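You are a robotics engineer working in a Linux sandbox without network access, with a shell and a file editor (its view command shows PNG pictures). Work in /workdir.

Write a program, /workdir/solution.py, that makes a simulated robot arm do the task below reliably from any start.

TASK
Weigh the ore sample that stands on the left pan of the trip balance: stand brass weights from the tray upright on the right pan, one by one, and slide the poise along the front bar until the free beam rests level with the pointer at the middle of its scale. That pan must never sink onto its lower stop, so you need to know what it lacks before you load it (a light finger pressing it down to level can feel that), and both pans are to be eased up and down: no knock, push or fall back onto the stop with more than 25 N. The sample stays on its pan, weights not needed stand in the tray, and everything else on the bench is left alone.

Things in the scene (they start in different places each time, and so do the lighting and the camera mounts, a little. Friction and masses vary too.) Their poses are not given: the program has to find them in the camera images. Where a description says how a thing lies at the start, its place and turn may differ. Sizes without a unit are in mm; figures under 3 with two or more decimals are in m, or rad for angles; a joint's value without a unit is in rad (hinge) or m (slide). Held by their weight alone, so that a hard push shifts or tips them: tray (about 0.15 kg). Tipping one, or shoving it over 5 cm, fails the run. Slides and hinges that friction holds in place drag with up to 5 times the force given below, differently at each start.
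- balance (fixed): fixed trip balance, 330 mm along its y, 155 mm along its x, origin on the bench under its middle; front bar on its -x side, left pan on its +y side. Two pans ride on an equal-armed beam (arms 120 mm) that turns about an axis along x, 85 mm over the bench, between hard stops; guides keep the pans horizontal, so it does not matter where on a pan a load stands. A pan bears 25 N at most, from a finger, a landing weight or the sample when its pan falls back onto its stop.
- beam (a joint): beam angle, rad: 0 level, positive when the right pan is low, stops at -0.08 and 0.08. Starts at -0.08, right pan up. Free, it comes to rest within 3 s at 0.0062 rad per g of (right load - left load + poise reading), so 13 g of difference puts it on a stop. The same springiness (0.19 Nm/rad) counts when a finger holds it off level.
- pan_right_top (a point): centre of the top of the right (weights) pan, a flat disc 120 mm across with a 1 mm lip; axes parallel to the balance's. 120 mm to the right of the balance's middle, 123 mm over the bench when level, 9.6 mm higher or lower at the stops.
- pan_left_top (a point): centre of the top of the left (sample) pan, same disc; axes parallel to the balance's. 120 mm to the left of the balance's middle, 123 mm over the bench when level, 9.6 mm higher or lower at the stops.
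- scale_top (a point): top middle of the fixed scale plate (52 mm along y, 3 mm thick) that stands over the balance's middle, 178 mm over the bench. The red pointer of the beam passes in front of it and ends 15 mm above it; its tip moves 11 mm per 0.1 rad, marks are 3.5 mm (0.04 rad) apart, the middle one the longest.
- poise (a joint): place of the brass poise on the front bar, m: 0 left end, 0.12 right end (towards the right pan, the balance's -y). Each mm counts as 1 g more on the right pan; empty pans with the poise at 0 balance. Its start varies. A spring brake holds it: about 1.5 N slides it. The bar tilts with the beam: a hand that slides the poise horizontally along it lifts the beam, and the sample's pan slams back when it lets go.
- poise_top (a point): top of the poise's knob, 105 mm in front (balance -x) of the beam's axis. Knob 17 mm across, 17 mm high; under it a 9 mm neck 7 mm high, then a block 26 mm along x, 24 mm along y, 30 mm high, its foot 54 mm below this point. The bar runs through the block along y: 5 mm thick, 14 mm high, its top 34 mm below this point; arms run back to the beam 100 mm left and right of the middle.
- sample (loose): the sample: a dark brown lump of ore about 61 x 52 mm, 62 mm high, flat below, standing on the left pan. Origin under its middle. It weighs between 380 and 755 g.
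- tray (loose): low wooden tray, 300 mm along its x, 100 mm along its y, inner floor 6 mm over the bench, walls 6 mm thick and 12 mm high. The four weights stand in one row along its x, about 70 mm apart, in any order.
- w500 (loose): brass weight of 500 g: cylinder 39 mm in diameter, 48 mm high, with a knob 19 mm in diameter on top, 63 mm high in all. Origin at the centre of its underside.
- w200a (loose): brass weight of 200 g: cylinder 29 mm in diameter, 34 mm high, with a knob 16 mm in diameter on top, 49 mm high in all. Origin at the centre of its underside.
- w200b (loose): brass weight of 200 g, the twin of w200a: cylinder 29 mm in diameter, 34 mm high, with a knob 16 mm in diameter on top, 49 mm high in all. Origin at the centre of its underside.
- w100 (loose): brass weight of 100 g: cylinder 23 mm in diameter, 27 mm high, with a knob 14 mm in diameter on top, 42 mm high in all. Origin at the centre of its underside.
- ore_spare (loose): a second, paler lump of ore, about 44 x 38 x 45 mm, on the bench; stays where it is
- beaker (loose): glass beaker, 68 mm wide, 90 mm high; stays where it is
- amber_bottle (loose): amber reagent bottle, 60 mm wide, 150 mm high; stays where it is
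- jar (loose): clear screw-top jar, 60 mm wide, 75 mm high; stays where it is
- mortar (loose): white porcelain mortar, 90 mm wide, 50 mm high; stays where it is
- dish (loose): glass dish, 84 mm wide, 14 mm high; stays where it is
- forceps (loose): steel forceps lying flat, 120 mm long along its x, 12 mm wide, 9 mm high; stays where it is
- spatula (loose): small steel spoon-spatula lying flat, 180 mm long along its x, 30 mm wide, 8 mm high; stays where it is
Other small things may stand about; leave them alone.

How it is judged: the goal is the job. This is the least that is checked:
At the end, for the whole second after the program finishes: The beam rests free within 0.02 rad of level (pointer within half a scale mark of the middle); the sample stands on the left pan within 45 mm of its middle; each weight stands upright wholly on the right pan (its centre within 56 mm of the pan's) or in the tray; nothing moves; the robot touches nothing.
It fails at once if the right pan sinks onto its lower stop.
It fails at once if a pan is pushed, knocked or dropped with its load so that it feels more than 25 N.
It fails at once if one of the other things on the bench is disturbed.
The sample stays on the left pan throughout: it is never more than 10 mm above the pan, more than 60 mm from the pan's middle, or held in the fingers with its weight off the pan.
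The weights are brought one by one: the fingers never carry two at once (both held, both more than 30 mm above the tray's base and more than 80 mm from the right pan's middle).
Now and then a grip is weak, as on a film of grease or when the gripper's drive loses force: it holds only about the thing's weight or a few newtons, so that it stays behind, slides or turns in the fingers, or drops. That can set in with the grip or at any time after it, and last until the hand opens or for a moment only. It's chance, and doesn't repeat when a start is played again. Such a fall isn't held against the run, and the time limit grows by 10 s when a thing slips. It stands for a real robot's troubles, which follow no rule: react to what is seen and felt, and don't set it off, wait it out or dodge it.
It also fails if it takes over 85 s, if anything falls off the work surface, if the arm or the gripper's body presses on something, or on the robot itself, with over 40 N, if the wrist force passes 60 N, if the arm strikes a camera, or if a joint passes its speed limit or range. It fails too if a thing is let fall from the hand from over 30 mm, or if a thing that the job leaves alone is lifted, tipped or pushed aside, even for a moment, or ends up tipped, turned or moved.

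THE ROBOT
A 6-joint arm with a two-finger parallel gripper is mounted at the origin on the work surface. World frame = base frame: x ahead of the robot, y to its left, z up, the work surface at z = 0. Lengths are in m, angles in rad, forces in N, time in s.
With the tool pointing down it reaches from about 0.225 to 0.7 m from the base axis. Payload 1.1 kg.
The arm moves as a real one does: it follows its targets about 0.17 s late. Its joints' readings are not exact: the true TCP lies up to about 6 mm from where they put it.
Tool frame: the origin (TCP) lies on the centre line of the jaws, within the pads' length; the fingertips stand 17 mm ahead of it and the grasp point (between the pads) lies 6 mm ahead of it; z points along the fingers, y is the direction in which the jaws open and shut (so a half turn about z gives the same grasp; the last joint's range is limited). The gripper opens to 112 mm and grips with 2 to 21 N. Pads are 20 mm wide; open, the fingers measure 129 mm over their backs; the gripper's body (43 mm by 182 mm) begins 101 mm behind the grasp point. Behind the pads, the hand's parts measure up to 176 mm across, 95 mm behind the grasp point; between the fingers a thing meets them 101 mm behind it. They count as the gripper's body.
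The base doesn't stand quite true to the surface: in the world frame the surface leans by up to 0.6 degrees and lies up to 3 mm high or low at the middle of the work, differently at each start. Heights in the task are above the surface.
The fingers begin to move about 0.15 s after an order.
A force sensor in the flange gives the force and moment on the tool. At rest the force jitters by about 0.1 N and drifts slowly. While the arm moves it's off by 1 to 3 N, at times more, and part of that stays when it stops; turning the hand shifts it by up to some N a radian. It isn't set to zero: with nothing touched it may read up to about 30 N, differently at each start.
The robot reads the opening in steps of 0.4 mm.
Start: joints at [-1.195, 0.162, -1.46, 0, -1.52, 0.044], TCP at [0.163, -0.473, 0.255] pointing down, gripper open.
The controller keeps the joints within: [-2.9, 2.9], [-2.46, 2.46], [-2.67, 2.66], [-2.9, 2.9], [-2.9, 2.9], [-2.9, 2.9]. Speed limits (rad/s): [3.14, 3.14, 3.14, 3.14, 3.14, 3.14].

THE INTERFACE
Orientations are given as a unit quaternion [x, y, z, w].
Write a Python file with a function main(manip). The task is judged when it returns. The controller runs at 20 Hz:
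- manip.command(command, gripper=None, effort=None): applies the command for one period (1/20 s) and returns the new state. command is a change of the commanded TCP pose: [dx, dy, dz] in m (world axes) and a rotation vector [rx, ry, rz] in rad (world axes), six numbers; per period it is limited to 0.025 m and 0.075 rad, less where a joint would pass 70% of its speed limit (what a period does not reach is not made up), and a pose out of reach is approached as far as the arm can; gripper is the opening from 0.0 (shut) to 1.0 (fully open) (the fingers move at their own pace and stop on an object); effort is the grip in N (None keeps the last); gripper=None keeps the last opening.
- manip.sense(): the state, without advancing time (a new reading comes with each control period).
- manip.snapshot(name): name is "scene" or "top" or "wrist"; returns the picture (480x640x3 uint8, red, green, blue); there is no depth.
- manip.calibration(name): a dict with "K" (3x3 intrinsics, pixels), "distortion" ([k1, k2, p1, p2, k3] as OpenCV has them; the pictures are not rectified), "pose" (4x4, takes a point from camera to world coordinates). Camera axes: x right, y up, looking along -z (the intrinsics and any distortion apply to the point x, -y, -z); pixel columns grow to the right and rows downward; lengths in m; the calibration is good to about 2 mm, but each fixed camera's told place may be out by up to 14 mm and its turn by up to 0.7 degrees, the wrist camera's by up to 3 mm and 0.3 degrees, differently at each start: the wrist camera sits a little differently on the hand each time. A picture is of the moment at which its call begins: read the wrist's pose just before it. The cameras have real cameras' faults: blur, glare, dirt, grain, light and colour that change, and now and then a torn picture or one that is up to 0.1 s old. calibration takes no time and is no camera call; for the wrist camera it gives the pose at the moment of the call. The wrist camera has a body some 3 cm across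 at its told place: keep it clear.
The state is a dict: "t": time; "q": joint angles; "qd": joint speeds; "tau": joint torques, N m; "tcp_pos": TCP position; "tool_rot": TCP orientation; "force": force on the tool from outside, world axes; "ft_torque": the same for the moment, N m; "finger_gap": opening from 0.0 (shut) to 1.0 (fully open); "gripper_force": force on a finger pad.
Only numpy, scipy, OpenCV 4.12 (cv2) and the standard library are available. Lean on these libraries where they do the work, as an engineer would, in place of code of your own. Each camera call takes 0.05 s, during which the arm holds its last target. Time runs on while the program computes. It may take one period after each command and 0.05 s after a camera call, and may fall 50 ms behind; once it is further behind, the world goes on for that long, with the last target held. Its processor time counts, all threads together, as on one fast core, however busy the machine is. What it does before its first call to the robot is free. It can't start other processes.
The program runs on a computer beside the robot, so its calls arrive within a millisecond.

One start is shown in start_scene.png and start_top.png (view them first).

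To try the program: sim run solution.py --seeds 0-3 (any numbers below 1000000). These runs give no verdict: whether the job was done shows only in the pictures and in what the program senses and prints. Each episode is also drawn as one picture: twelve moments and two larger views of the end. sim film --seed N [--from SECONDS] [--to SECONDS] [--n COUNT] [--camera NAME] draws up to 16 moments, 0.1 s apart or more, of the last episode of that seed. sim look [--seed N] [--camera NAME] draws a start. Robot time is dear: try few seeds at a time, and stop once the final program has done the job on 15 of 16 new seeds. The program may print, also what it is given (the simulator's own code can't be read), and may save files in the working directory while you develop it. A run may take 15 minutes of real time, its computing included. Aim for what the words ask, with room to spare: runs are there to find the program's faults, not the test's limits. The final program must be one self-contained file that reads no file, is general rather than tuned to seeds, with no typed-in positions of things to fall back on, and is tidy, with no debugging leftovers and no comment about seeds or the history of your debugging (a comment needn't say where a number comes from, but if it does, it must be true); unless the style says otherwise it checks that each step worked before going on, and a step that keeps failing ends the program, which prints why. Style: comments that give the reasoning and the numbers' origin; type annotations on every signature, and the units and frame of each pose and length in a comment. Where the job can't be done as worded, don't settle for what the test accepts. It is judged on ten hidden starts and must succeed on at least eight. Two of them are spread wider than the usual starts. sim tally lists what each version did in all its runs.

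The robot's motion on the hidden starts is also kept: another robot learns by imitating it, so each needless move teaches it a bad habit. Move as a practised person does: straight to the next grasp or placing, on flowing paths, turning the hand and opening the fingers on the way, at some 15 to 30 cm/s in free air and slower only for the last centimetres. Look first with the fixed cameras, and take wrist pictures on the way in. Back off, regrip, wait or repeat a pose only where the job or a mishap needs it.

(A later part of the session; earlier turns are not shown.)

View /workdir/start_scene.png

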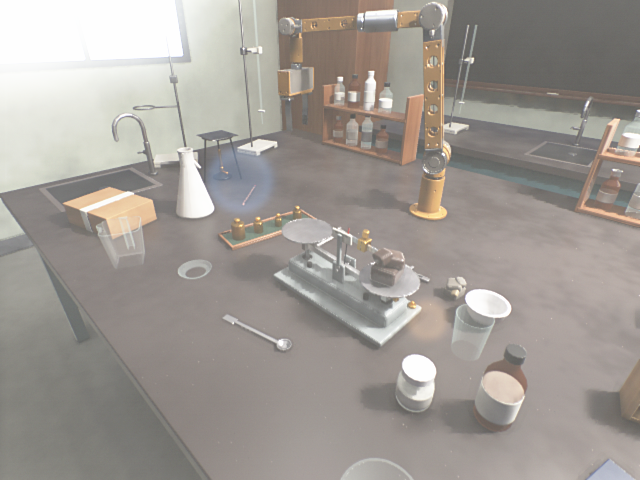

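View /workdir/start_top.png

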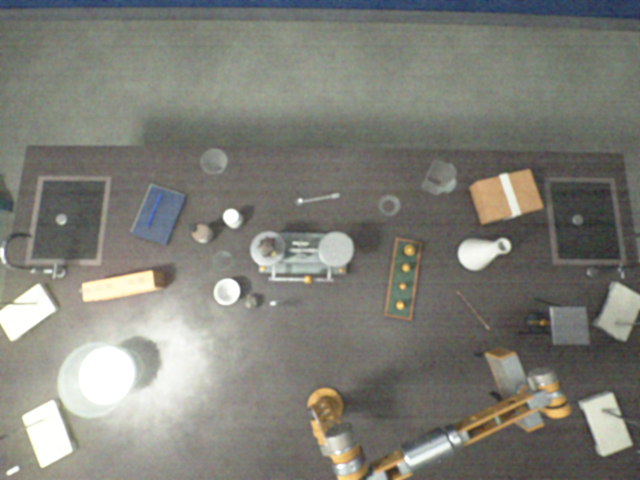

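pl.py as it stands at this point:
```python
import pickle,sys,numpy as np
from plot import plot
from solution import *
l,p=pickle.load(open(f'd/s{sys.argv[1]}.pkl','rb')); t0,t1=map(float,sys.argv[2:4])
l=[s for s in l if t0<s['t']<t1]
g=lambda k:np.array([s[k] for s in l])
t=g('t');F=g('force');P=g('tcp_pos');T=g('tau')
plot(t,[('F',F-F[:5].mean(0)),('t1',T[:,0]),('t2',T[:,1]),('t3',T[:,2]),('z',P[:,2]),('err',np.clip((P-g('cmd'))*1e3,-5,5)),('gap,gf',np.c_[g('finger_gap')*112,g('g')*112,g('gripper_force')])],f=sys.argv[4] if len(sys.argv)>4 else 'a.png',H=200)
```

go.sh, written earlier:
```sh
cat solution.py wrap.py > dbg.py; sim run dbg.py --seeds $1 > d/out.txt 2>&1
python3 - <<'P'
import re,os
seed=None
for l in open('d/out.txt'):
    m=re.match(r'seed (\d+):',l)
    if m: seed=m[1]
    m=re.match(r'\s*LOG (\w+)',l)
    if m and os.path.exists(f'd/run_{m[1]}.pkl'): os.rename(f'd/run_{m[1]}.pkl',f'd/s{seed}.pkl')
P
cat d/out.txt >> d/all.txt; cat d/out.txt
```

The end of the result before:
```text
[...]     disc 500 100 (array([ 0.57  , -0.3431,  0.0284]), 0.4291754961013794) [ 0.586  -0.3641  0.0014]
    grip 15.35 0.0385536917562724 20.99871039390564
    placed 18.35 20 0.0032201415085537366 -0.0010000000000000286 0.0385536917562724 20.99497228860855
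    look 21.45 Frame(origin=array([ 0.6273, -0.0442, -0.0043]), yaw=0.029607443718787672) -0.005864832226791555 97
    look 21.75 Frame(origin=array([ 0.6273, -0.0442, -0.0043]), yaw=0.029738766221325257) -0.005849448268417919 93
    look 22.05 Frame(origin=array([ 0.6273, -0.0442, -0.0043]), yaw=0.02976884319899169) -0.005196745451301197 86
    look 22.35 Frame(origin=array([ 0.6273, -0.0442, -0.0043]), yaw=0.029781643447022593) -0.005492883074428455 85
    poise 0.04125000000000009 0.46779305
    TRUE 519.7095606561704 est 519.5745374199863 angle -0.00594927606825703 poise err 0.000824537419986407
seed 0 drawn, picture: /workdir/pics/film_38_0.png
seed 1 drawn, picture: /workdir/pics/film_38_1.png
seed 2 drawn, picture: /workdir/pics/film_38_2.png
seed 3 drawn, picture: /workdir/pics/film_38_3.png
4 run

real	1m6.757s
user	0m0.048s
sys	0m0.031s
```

```bash
cd /workdir; python3 -c "
import pickle,numpy as np,cv2
o=[]
for sd in (0,1,2,3):
  l,p=pickle.load(open(f'd/s{sd}.pkl','rb'))
  o+=[cv2.resize(im[170:400,260:460,::-1],None,fx=1.5,fy=1.5) for n,im,c,s in p if s['gripper_force']>5]
cv2.imwrite('a.png',np.vstack([np.hstack(o[i:i+6]) for i in range(0,18,6)]))
"; python3 pl.py 0 17 31 b.png
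```

View /workdir/a.png

View /workdir/b.png

View /workdir/pics/film_38_2.png

```bash
cd /workdir; sh go.sh 4-11 | grep -v -E "^    (disc|look|shift|LOG|survey)|drawn" | cut -c1-170
```

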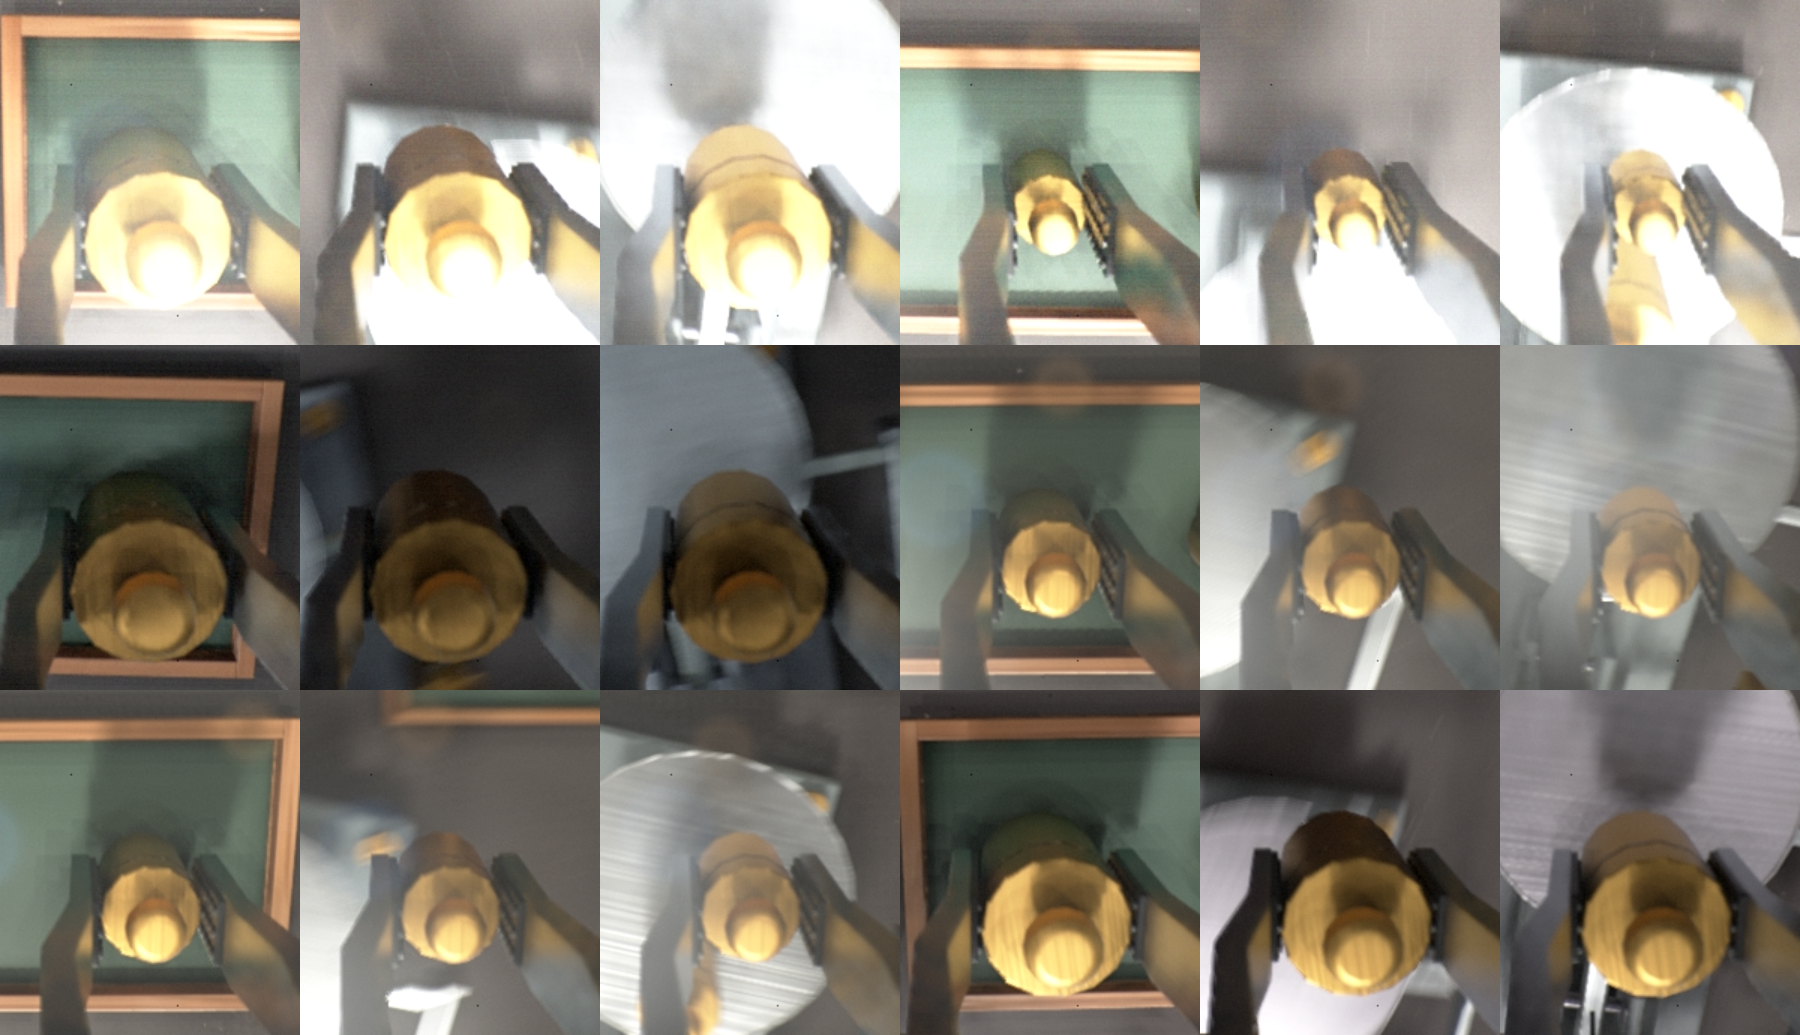

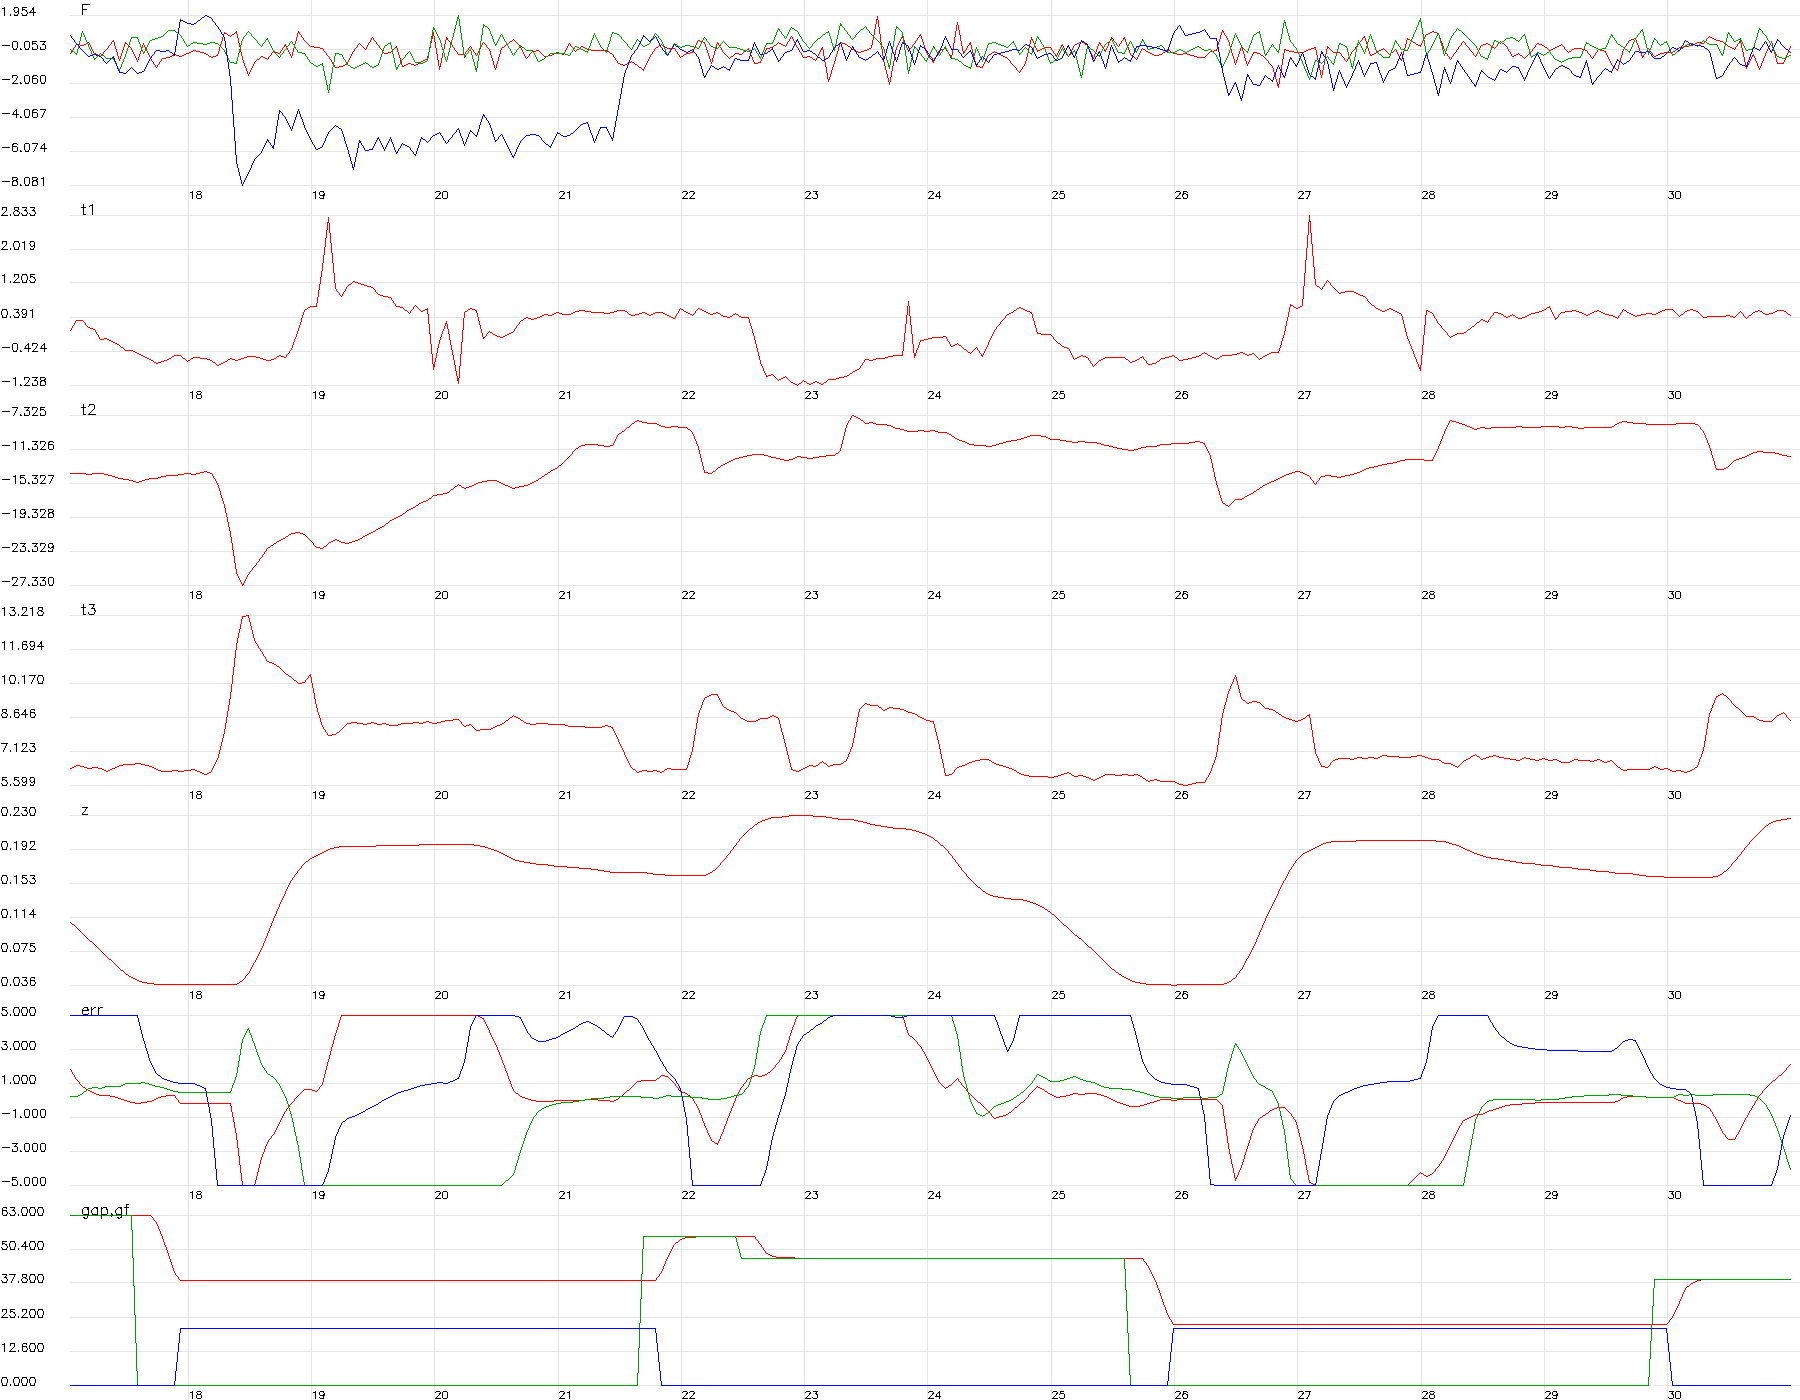

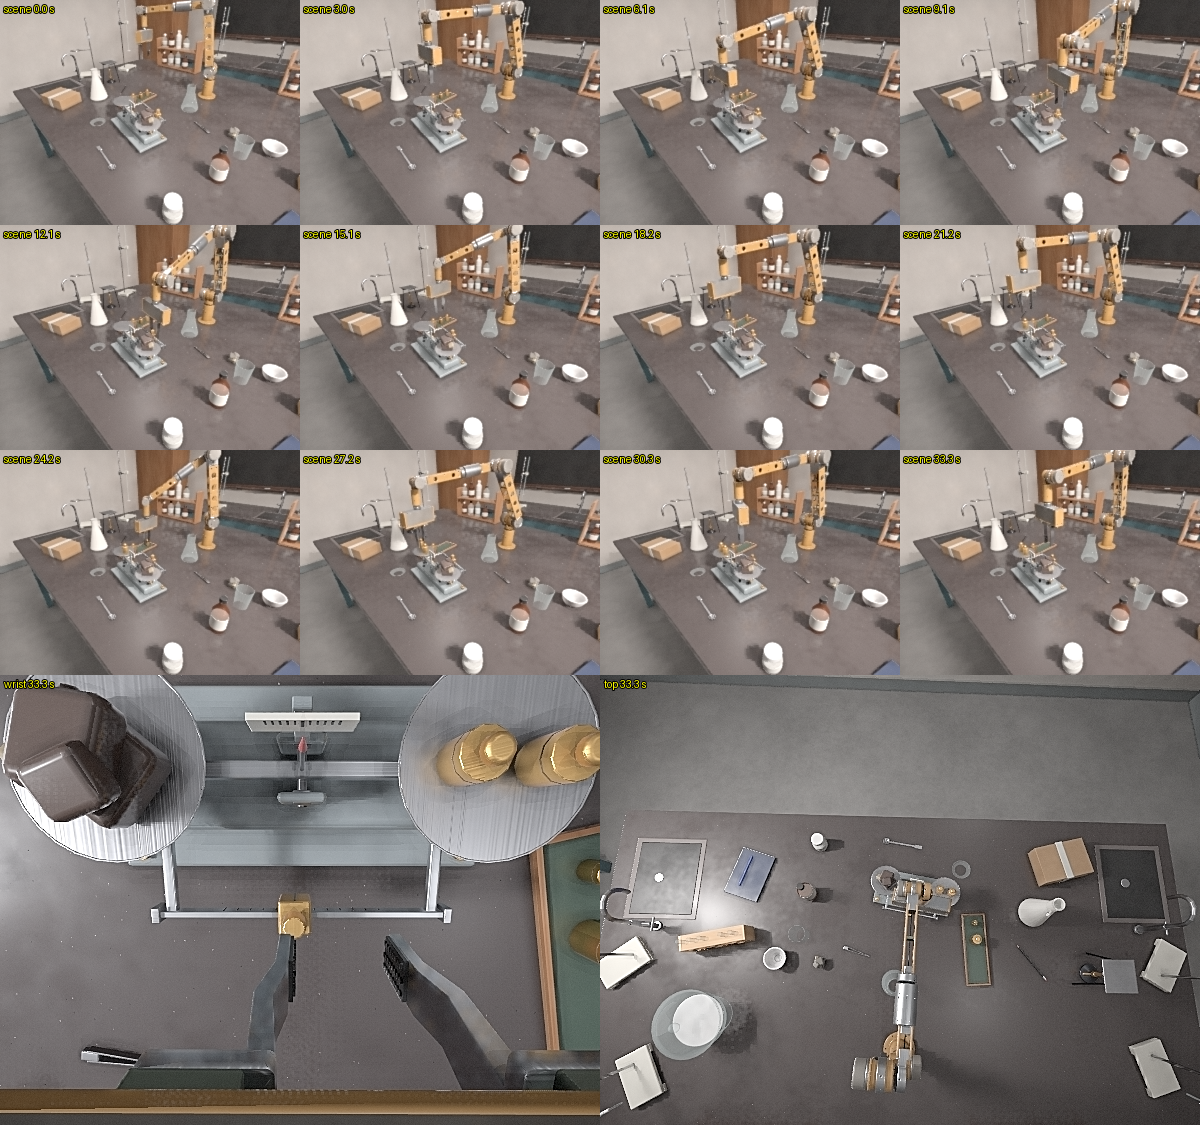

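```text
seed 4: ran (31.6 s, 0.4 s of it while the program computed)
  peaks (forces smoothed over 0.04 s; joint_speed as a share of its limit): {'wrist_N': 7.89, 'joint_speed': 0.37}
  printed:
    pan 0.7123779058456421 Frame(origin=array([ 0.596 , -0.0458, -0.0022]), yaw=-0.18689461952165773) 98
    press 5.075 20 pan 0.13307838677362038 0.13042861744913903 angle 0.00017936139718453814 g 599.2068063222215 [599.1868 599.2335 599.2648 599.2905 599.2342 599.2046] 58
    poise 0.03950000000000009 0.5075711
    mass 619.7068063222214 600 zero -0.006963634129382806
    touch 10.225 vs vision -0.0035967512984669825
    slide 11.225 0.03950000000000009 0.040293193677778616 left 0.0001823569522615004 20 0.03973390681003584 3.6566955596208572
    grip 15.775 0.0385536917562724 20.978800230659544
    placed 18.925 26 -0.0013087126470545107 -0.005500000000000005 0.0385536917562724 20.97472771536559
    grip 23.025 0.022424086021505373 20.987054407596588
    placed 26.175 27 -0.0026314577458595445 -0.006250000000000033 0.022424086021505373 20.98686933517456
    poise 0.04050000000000009 0.4782464
    TRUE 619.6907126466433 est 619.7068063222214 angle -0.0011824184091891073 poise err 0.00020680632222147555
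seed 5: ran (32.77 s, 0.12 s of it while the program computed)
  peaks (forces smoothed over 0.04 s; joint_speed as a share of its limit): {'wrist_N': 7.16, 'joint_speed': 0.36}
  printed:
    pan 0.6899384260177612 Frame(origin=array([ 0.6345,  0.1114, -0.0049]), yaw=-0.10421688860869113) 108
    press 5.8167 22 pan 0.12845022497777214 0.12765315137300884 angle -0.0041673843493628265 g 639.9404384202841 [639.0868 639.3106 639.4783 639.2583 639.2072 639.2685] 6
    poise 0.0535000000000001 0.4960841
    mass 646.440438420284 600 zero 0.0001345696278054198
    touch 11.2167 vs vision 0.0011917078079259624
    slide 12.3167 0.0535000000000001 0.013559561579716044 left -0.00022431755486723715 0 0.04091412186379928 1.3835201784968376
    grip 16.7667 0.0385536917562724 20.995126962661743
    placed 19.8667 22 0.001478180992679684 -0.0025000000000000022 0.0385536917562724 21.000496745109558
    grip 24.2167 0.022424086021505373 20.999739468097687
    placed 27.5667 26 -0.0017463580714523752 -0.005499999999999977 0.022424086021505373 20.99872648715973
    poise 0.013750000000000068 0.5120284
    TRUE 646.0975654532549 est 646.440438420284 angle 0.0009450941898187159 poise err 0.00019043842028402397
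seed 6: ran (26.5 s, 0.25 s of it while the program computed)
  peaks (forces smoothed over 0.04 s; joint_speed as a share of its limit): {'wrist_N': 6.71, 'joint_speed': 0.38}
  printed:
    pan 0.7352584600448608 Frame(origin=array([0.6044, 0.0807, 0.0017]), yaw=-0.058530702740909164) 100
    press 5.9 26 pan 0.131892422039161 0.13427354499245509 angle -0.00017747539117163313 g 560.056618252159 [559.9276 559.9705 559.948  560.0712 560.1595 560.0911] 517.44
    poise 0.020750000000000074 0.2621148
    mass 599.3066182521588 500 zero -0.004014914450754983
    touch 11.35 vs vision -0.0002523361841245686
    slide 13.65 0.020750000000000074 -0.03930661825215884 left 0.0002659399448572686 13 0.028718566308243727 2.932896763086319
    grip 18.1 0.0385536917562724 20.985919442027807
    placed 21.2 21 0.0021982963104897613 -0.0017500000000000016 0.0385536917562724 20.975526343099773
    poise -0.03999999999999998 0.41622475
    TRUE 600.3489898565896 est 599.3066182521588 angle -0.0021637371108552475 poise err -0.000693381747841143
seed 7: ran (46.99 s, 0.24 s of it while the program computed)
  peaks (forces smoothed over 0.04 s; joint_speed as a share of its limit): {'wrist_N': 6.49, 'joint_speed': 0.39}
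  printed:
    pan 0.6953749060630798 Frame(origin=array([ 0.6807,  0.0041, -0.0015]), yaw=-0.124086749435809) 110
    press 5.7917 24 pan 0.13004733957727868 0.1311123382884068 angle 0.003244196985446854 g 467.19157123608505 [467.8494 467.8171 467.6572 467.3967 467.7861 467.7824] 584
    poise -0.03824999999999998 0.5154927
    mass 565.441571236085 500 zero 0.00030431343254497256
    touch 10.7917 vs vision -0.0003055101360836532
    slide 12.2917 -0.03824999999999998 -0.005441571236085005 left 0.00019837492473474827 11 0.03265261648745519 2.4930033087730408
    grip 16.7917 0.0385536917562724 21.001613438129425
    placed 20.3417 35 -0.00938011658757229 -0.012250000000000011 0.0003934050179211469 0.0
    poise -0.005499999999999949 0.50294423
    TRUE 578.3913780833224 est 565.441571236085 angle -0.07992654411659841 poise err -5.842876391494445e-05
    touch 26.3917 vs vision 2.7564484949282875e-06
    slide 27.6417 -0.005499999999999949 -0.018391378083322273 left 0.0002578267083127722 13 0.028325161290322576 2.5901533663272858
    poise -0.01824999999999996 0.50505024
    TRUE 591.174425917588 est 565.441571236085 angle -0.08013144068904575 poise err 0.0001413780833223119
    touch 32.1417 vs vision 9.817622201216403e-06
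    slide 33.3917 -0.01824999999999996 -0.031174425917587983 left 0.0002471135274637326 13 0.028325161290322576 2.590567320585251
    poise -0.030999999999999972 0.5013774
    TRUE 603.8830489388638 est 565.441571236085 angle -0.07987490342095542 poise err 0.0001744259175880114
    touch 37.8917 vs vision 2.0870888034554835e-06
    slide 39.1417 -0.030999999999999972 -0.04388304893886375 left 0.00022592868422653678 13 0.028325161290322576 2.5896817445755005
    poise -0.044249999999999984 0.504989
    TRUE 617.1573289520203 est 565.441571236085 angle -0.08002543950252548 poise err -0.00036695106113623227
    touch 43.6917 vs vision 0.0006083646059448222
    slide 44.9417 -0.044249999999999984 -0.05715732895202022 left 0.0002873205559435904 13 0.02989878136200717 2.5877487659454346
seed 8: ran (54.29 s, 0.34 s of it while the program computed)
  peaks (forces smoothed over 0.04 s; joint_speed as a share of its limit): {'wrist_N': 5.26, 'joint_speed': 0.39}
  printed:
    pan 0.7626832723617554 Frame(origin=array([ 0.6271, -0.0087, -0.0029]), yaw=0.11777744280605856) 112
    press 5.5583 24 pan 0.12916056414276222 0.12970225572794739 angle 0.00657513058446739 g 416.6553499761144 [418.0137 417.8503 417.8422 417.8333 417.3571 417.3984] 370.
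    poise 0.01625000000000007 0.45094746
    mass 460.40534997611434 400 zero -0.007740764794859439
    touch 10.7417 vs vision -0.00044114323137936506
    slide 11.6917 0.01625000000000007 -0.0004053499761143414 left 2.2964312088036287e-06 6 0.03816028673835126 1.3758357614278793
    grip 16.4917 0.028718566308243727 20.9761181473732
    placed 20.0417 24 0.0002976162358937773 -0.0040000000000000036 0.028718566308243727 20.9788379073143
    grip 24.8917 0.028718566308243727 20.976415872573853
    placed 29.2417 35 -0.009379705714620268 -0.012250000000000011 0.0003934050179211469 0.0
    poise -0.0014999999999999458 0.46258458
    TRUE 474.1242910127098 est 460.40534997611434 angle -0.07827060427880109 poise err -0.0010946500238856044
    touch 35.5417 vs vision -6.7632456240585e-05
    slide 36.4417 -0.0014999999999999458 -0.014124291012709799 left 0.0002967183039370852 6 0.03934050179211469 1.3774457573890686
    poise -0.015249999999999958 0.46949965
    TRUE 487.90186635761324 est 460.40534997611434 angle -0.07844157141720239 poise err -0.001125708987290159
    touch 40.7917 vs vision 0.0002649281813702359
    slide 41.6917 -0.015249999999999958 -0.02790186635761325 left -2.072344288234218e-05 6 0.03934050179211469 1.3790349662303925
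    poise -0.02874999999999997 0.46848774
    TRUE 501.4452158062997 est 460.40534997611434 angle -0.07871033799905827 poise err -0.0008481336423867211
    touch 46.2917 vs vision 0.0001582673115945593
    slide 46.8917 -0.02874999999999997 -0.04144521580629969 left 0.000120957425900306 0 0.03658666666666667 1.3924408704042435
    poise -0.04299999999999998 0.47348094
    TRUE 515.481716750515 est 460.40534997611434 angle -0.07738664385319312 poise err -0.0015547841937002954
    touch 51.6417 vs vision 0.0006042023232418758
    slide 52.2417 -0.04299999999999998 -0.055481716750515005 left -0.0010995096582846753 0 0.03540645161290323 1.3928348198533058
seed 9: ran (28.22 s, 0.17 s of it while the program computed)
  peaks (forces smoothed over 0.04 s; joint_speed as a share of its limit): {'wrist_N': 7.81, 'joint_speed': 0.4}
  printed:
    pan 0.6739798784255981 Frame(origin=array([ 0.551 ,  0.0926, -0.0026]), yaw=0.1136452398427436) 96
    press 5.5667 24 pan 0.1293608776099396 0.130017684658608 angle -0.00022975119708669445 g 407.5947279760329 [407.5853 407.5428 407.6837 407.403  407.5519 407.5793] 351
    poise -0.05099999999999999 0.42266423
    mass 518.5947279760329 500 zero -0.006343017679411728
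    touch 10.5667 vs vision 0.0003828888719726413
    slide 13.7167 -0.05099999999999999 0.041405272023967085 left 0.0002295564415877513 14 0.027144946236559137 3.5054252296686172
    grip 18.7667 0.03894709677419354 20.973011814057827
    placed 22.6667 25 -0.0009931415704641233 -0.004750000000000004 0.0385536917562724 20.955862468108535
    poise 0.04150000000000009 0.385254
    TRUE 519.3628802953054 est 518.5947279760329 angle -0.00534985783089457 poise err 9.47279760330072e-05
seed 10: ran (34.34 s, 0.24 s of it while the program computed)
  peaks (forces smoothed over 0.04 s; joint_speed as a share of its limit): {'wrist_N': 5.94, 'joint_speed': 0.36}
  printed:
    pan 0.6967869997024536 Frame(origin=array([ 0.6765, -0.0063, -0.0038]), yaw=-0.15845945669841843) 107
    press 5.6417 22 pan 0.12996333437277777 0.12876048379096564 angle 0.0031022569716329246 g 336.12992046538585 [336.5143 336.5023 336.5478 336.7629 336.6885 336.7659] 3
    poise -0.04074999999999998 0.532644
    mass 436.8799204653858 400 zero -0.001264685208630753
    touch 10.5417 vs vision -0.00019226945651774213
    slide 13.1417 -0.04074999999999998 0.023120079534614202 left 0.00019558949492895494 18 0.02557132616487455 2.6429978013038635
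    grip 17.6917 0.028718566308243727 20.960188508033752
    placed 20.8917 23 0.00047420406726045305 -0.003250000000000003 0.028718566308243727 21.001174449920654
    grip 25.5417 0.028718566308243727 20.959489345550537
    placed 29.2417 27 -0.0022489664119182406 -0.0062500000000000056 0.028718566308243727 20.960951149463654
    poise 0.023500000000000076 0.52113
    TRUE 436.0934489199724 est 436.8799204653858 angle 0.0025206166961708517 poise err 0.00037992046538587454
seed 11: ran (29.78 s, 0.18 s of it while the program computed)
  peaks (forces smoothed over 0.04 s; joint_speed as a share of its limit): {'wrist_N': 7.04, 'joint_speed': 0.38}
  printed:
    pan 0.70970618724823 Frame(origin=array([ 0.6408, -0.0581, -0.0065]), yaw=-0.21587589004212193) 103
    press 5.025 21 pan 0.12745694225465276 0.12611044928336695 angle -0.0029202732004393744 g 539.0205462572966 [538.5677 538.4619 538.4036 538.6758 538.5813 538.6069] 57
    poise 0.044000000000000095 0.5059974
    mass 555.0205462572965 500 zero -0.011385647081572414
    touch 10.625 vs vision 0.000558653122990263
    slide 11.725 0.044000000000000095 0.004979453742703525 left -0.0024482204642154726 0 0.03540645161290323 1.3857124373316765
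    grip 16.325 0.0385536917562724 20.99743366241455
    placed 19.775 25 -0.0009106793502932087 -0.0047499999999999765 0.0385536917562724 20.997330844402313
    poise 0.0025000000000000577 0.48217756
    TRUE 555.1744313203432 est 555.0205462572965 angle 0.0144185258138724 poise err -0.0024794537427034677
    touch 25.525 vs vision 0.0003716234285257025
    slide 25.875 0.0025000000000000577 0.004825568679656896 left -9.752372305082968e-05 7 0.03698007168458781 1.355522945523262
    poise 0.006000000000000061 0.48348722
    TRUE 554.7656745078441 est 555.0205462572965 angle -0.004747181948634171 poise err 0.0011744313203431644
8 run
```

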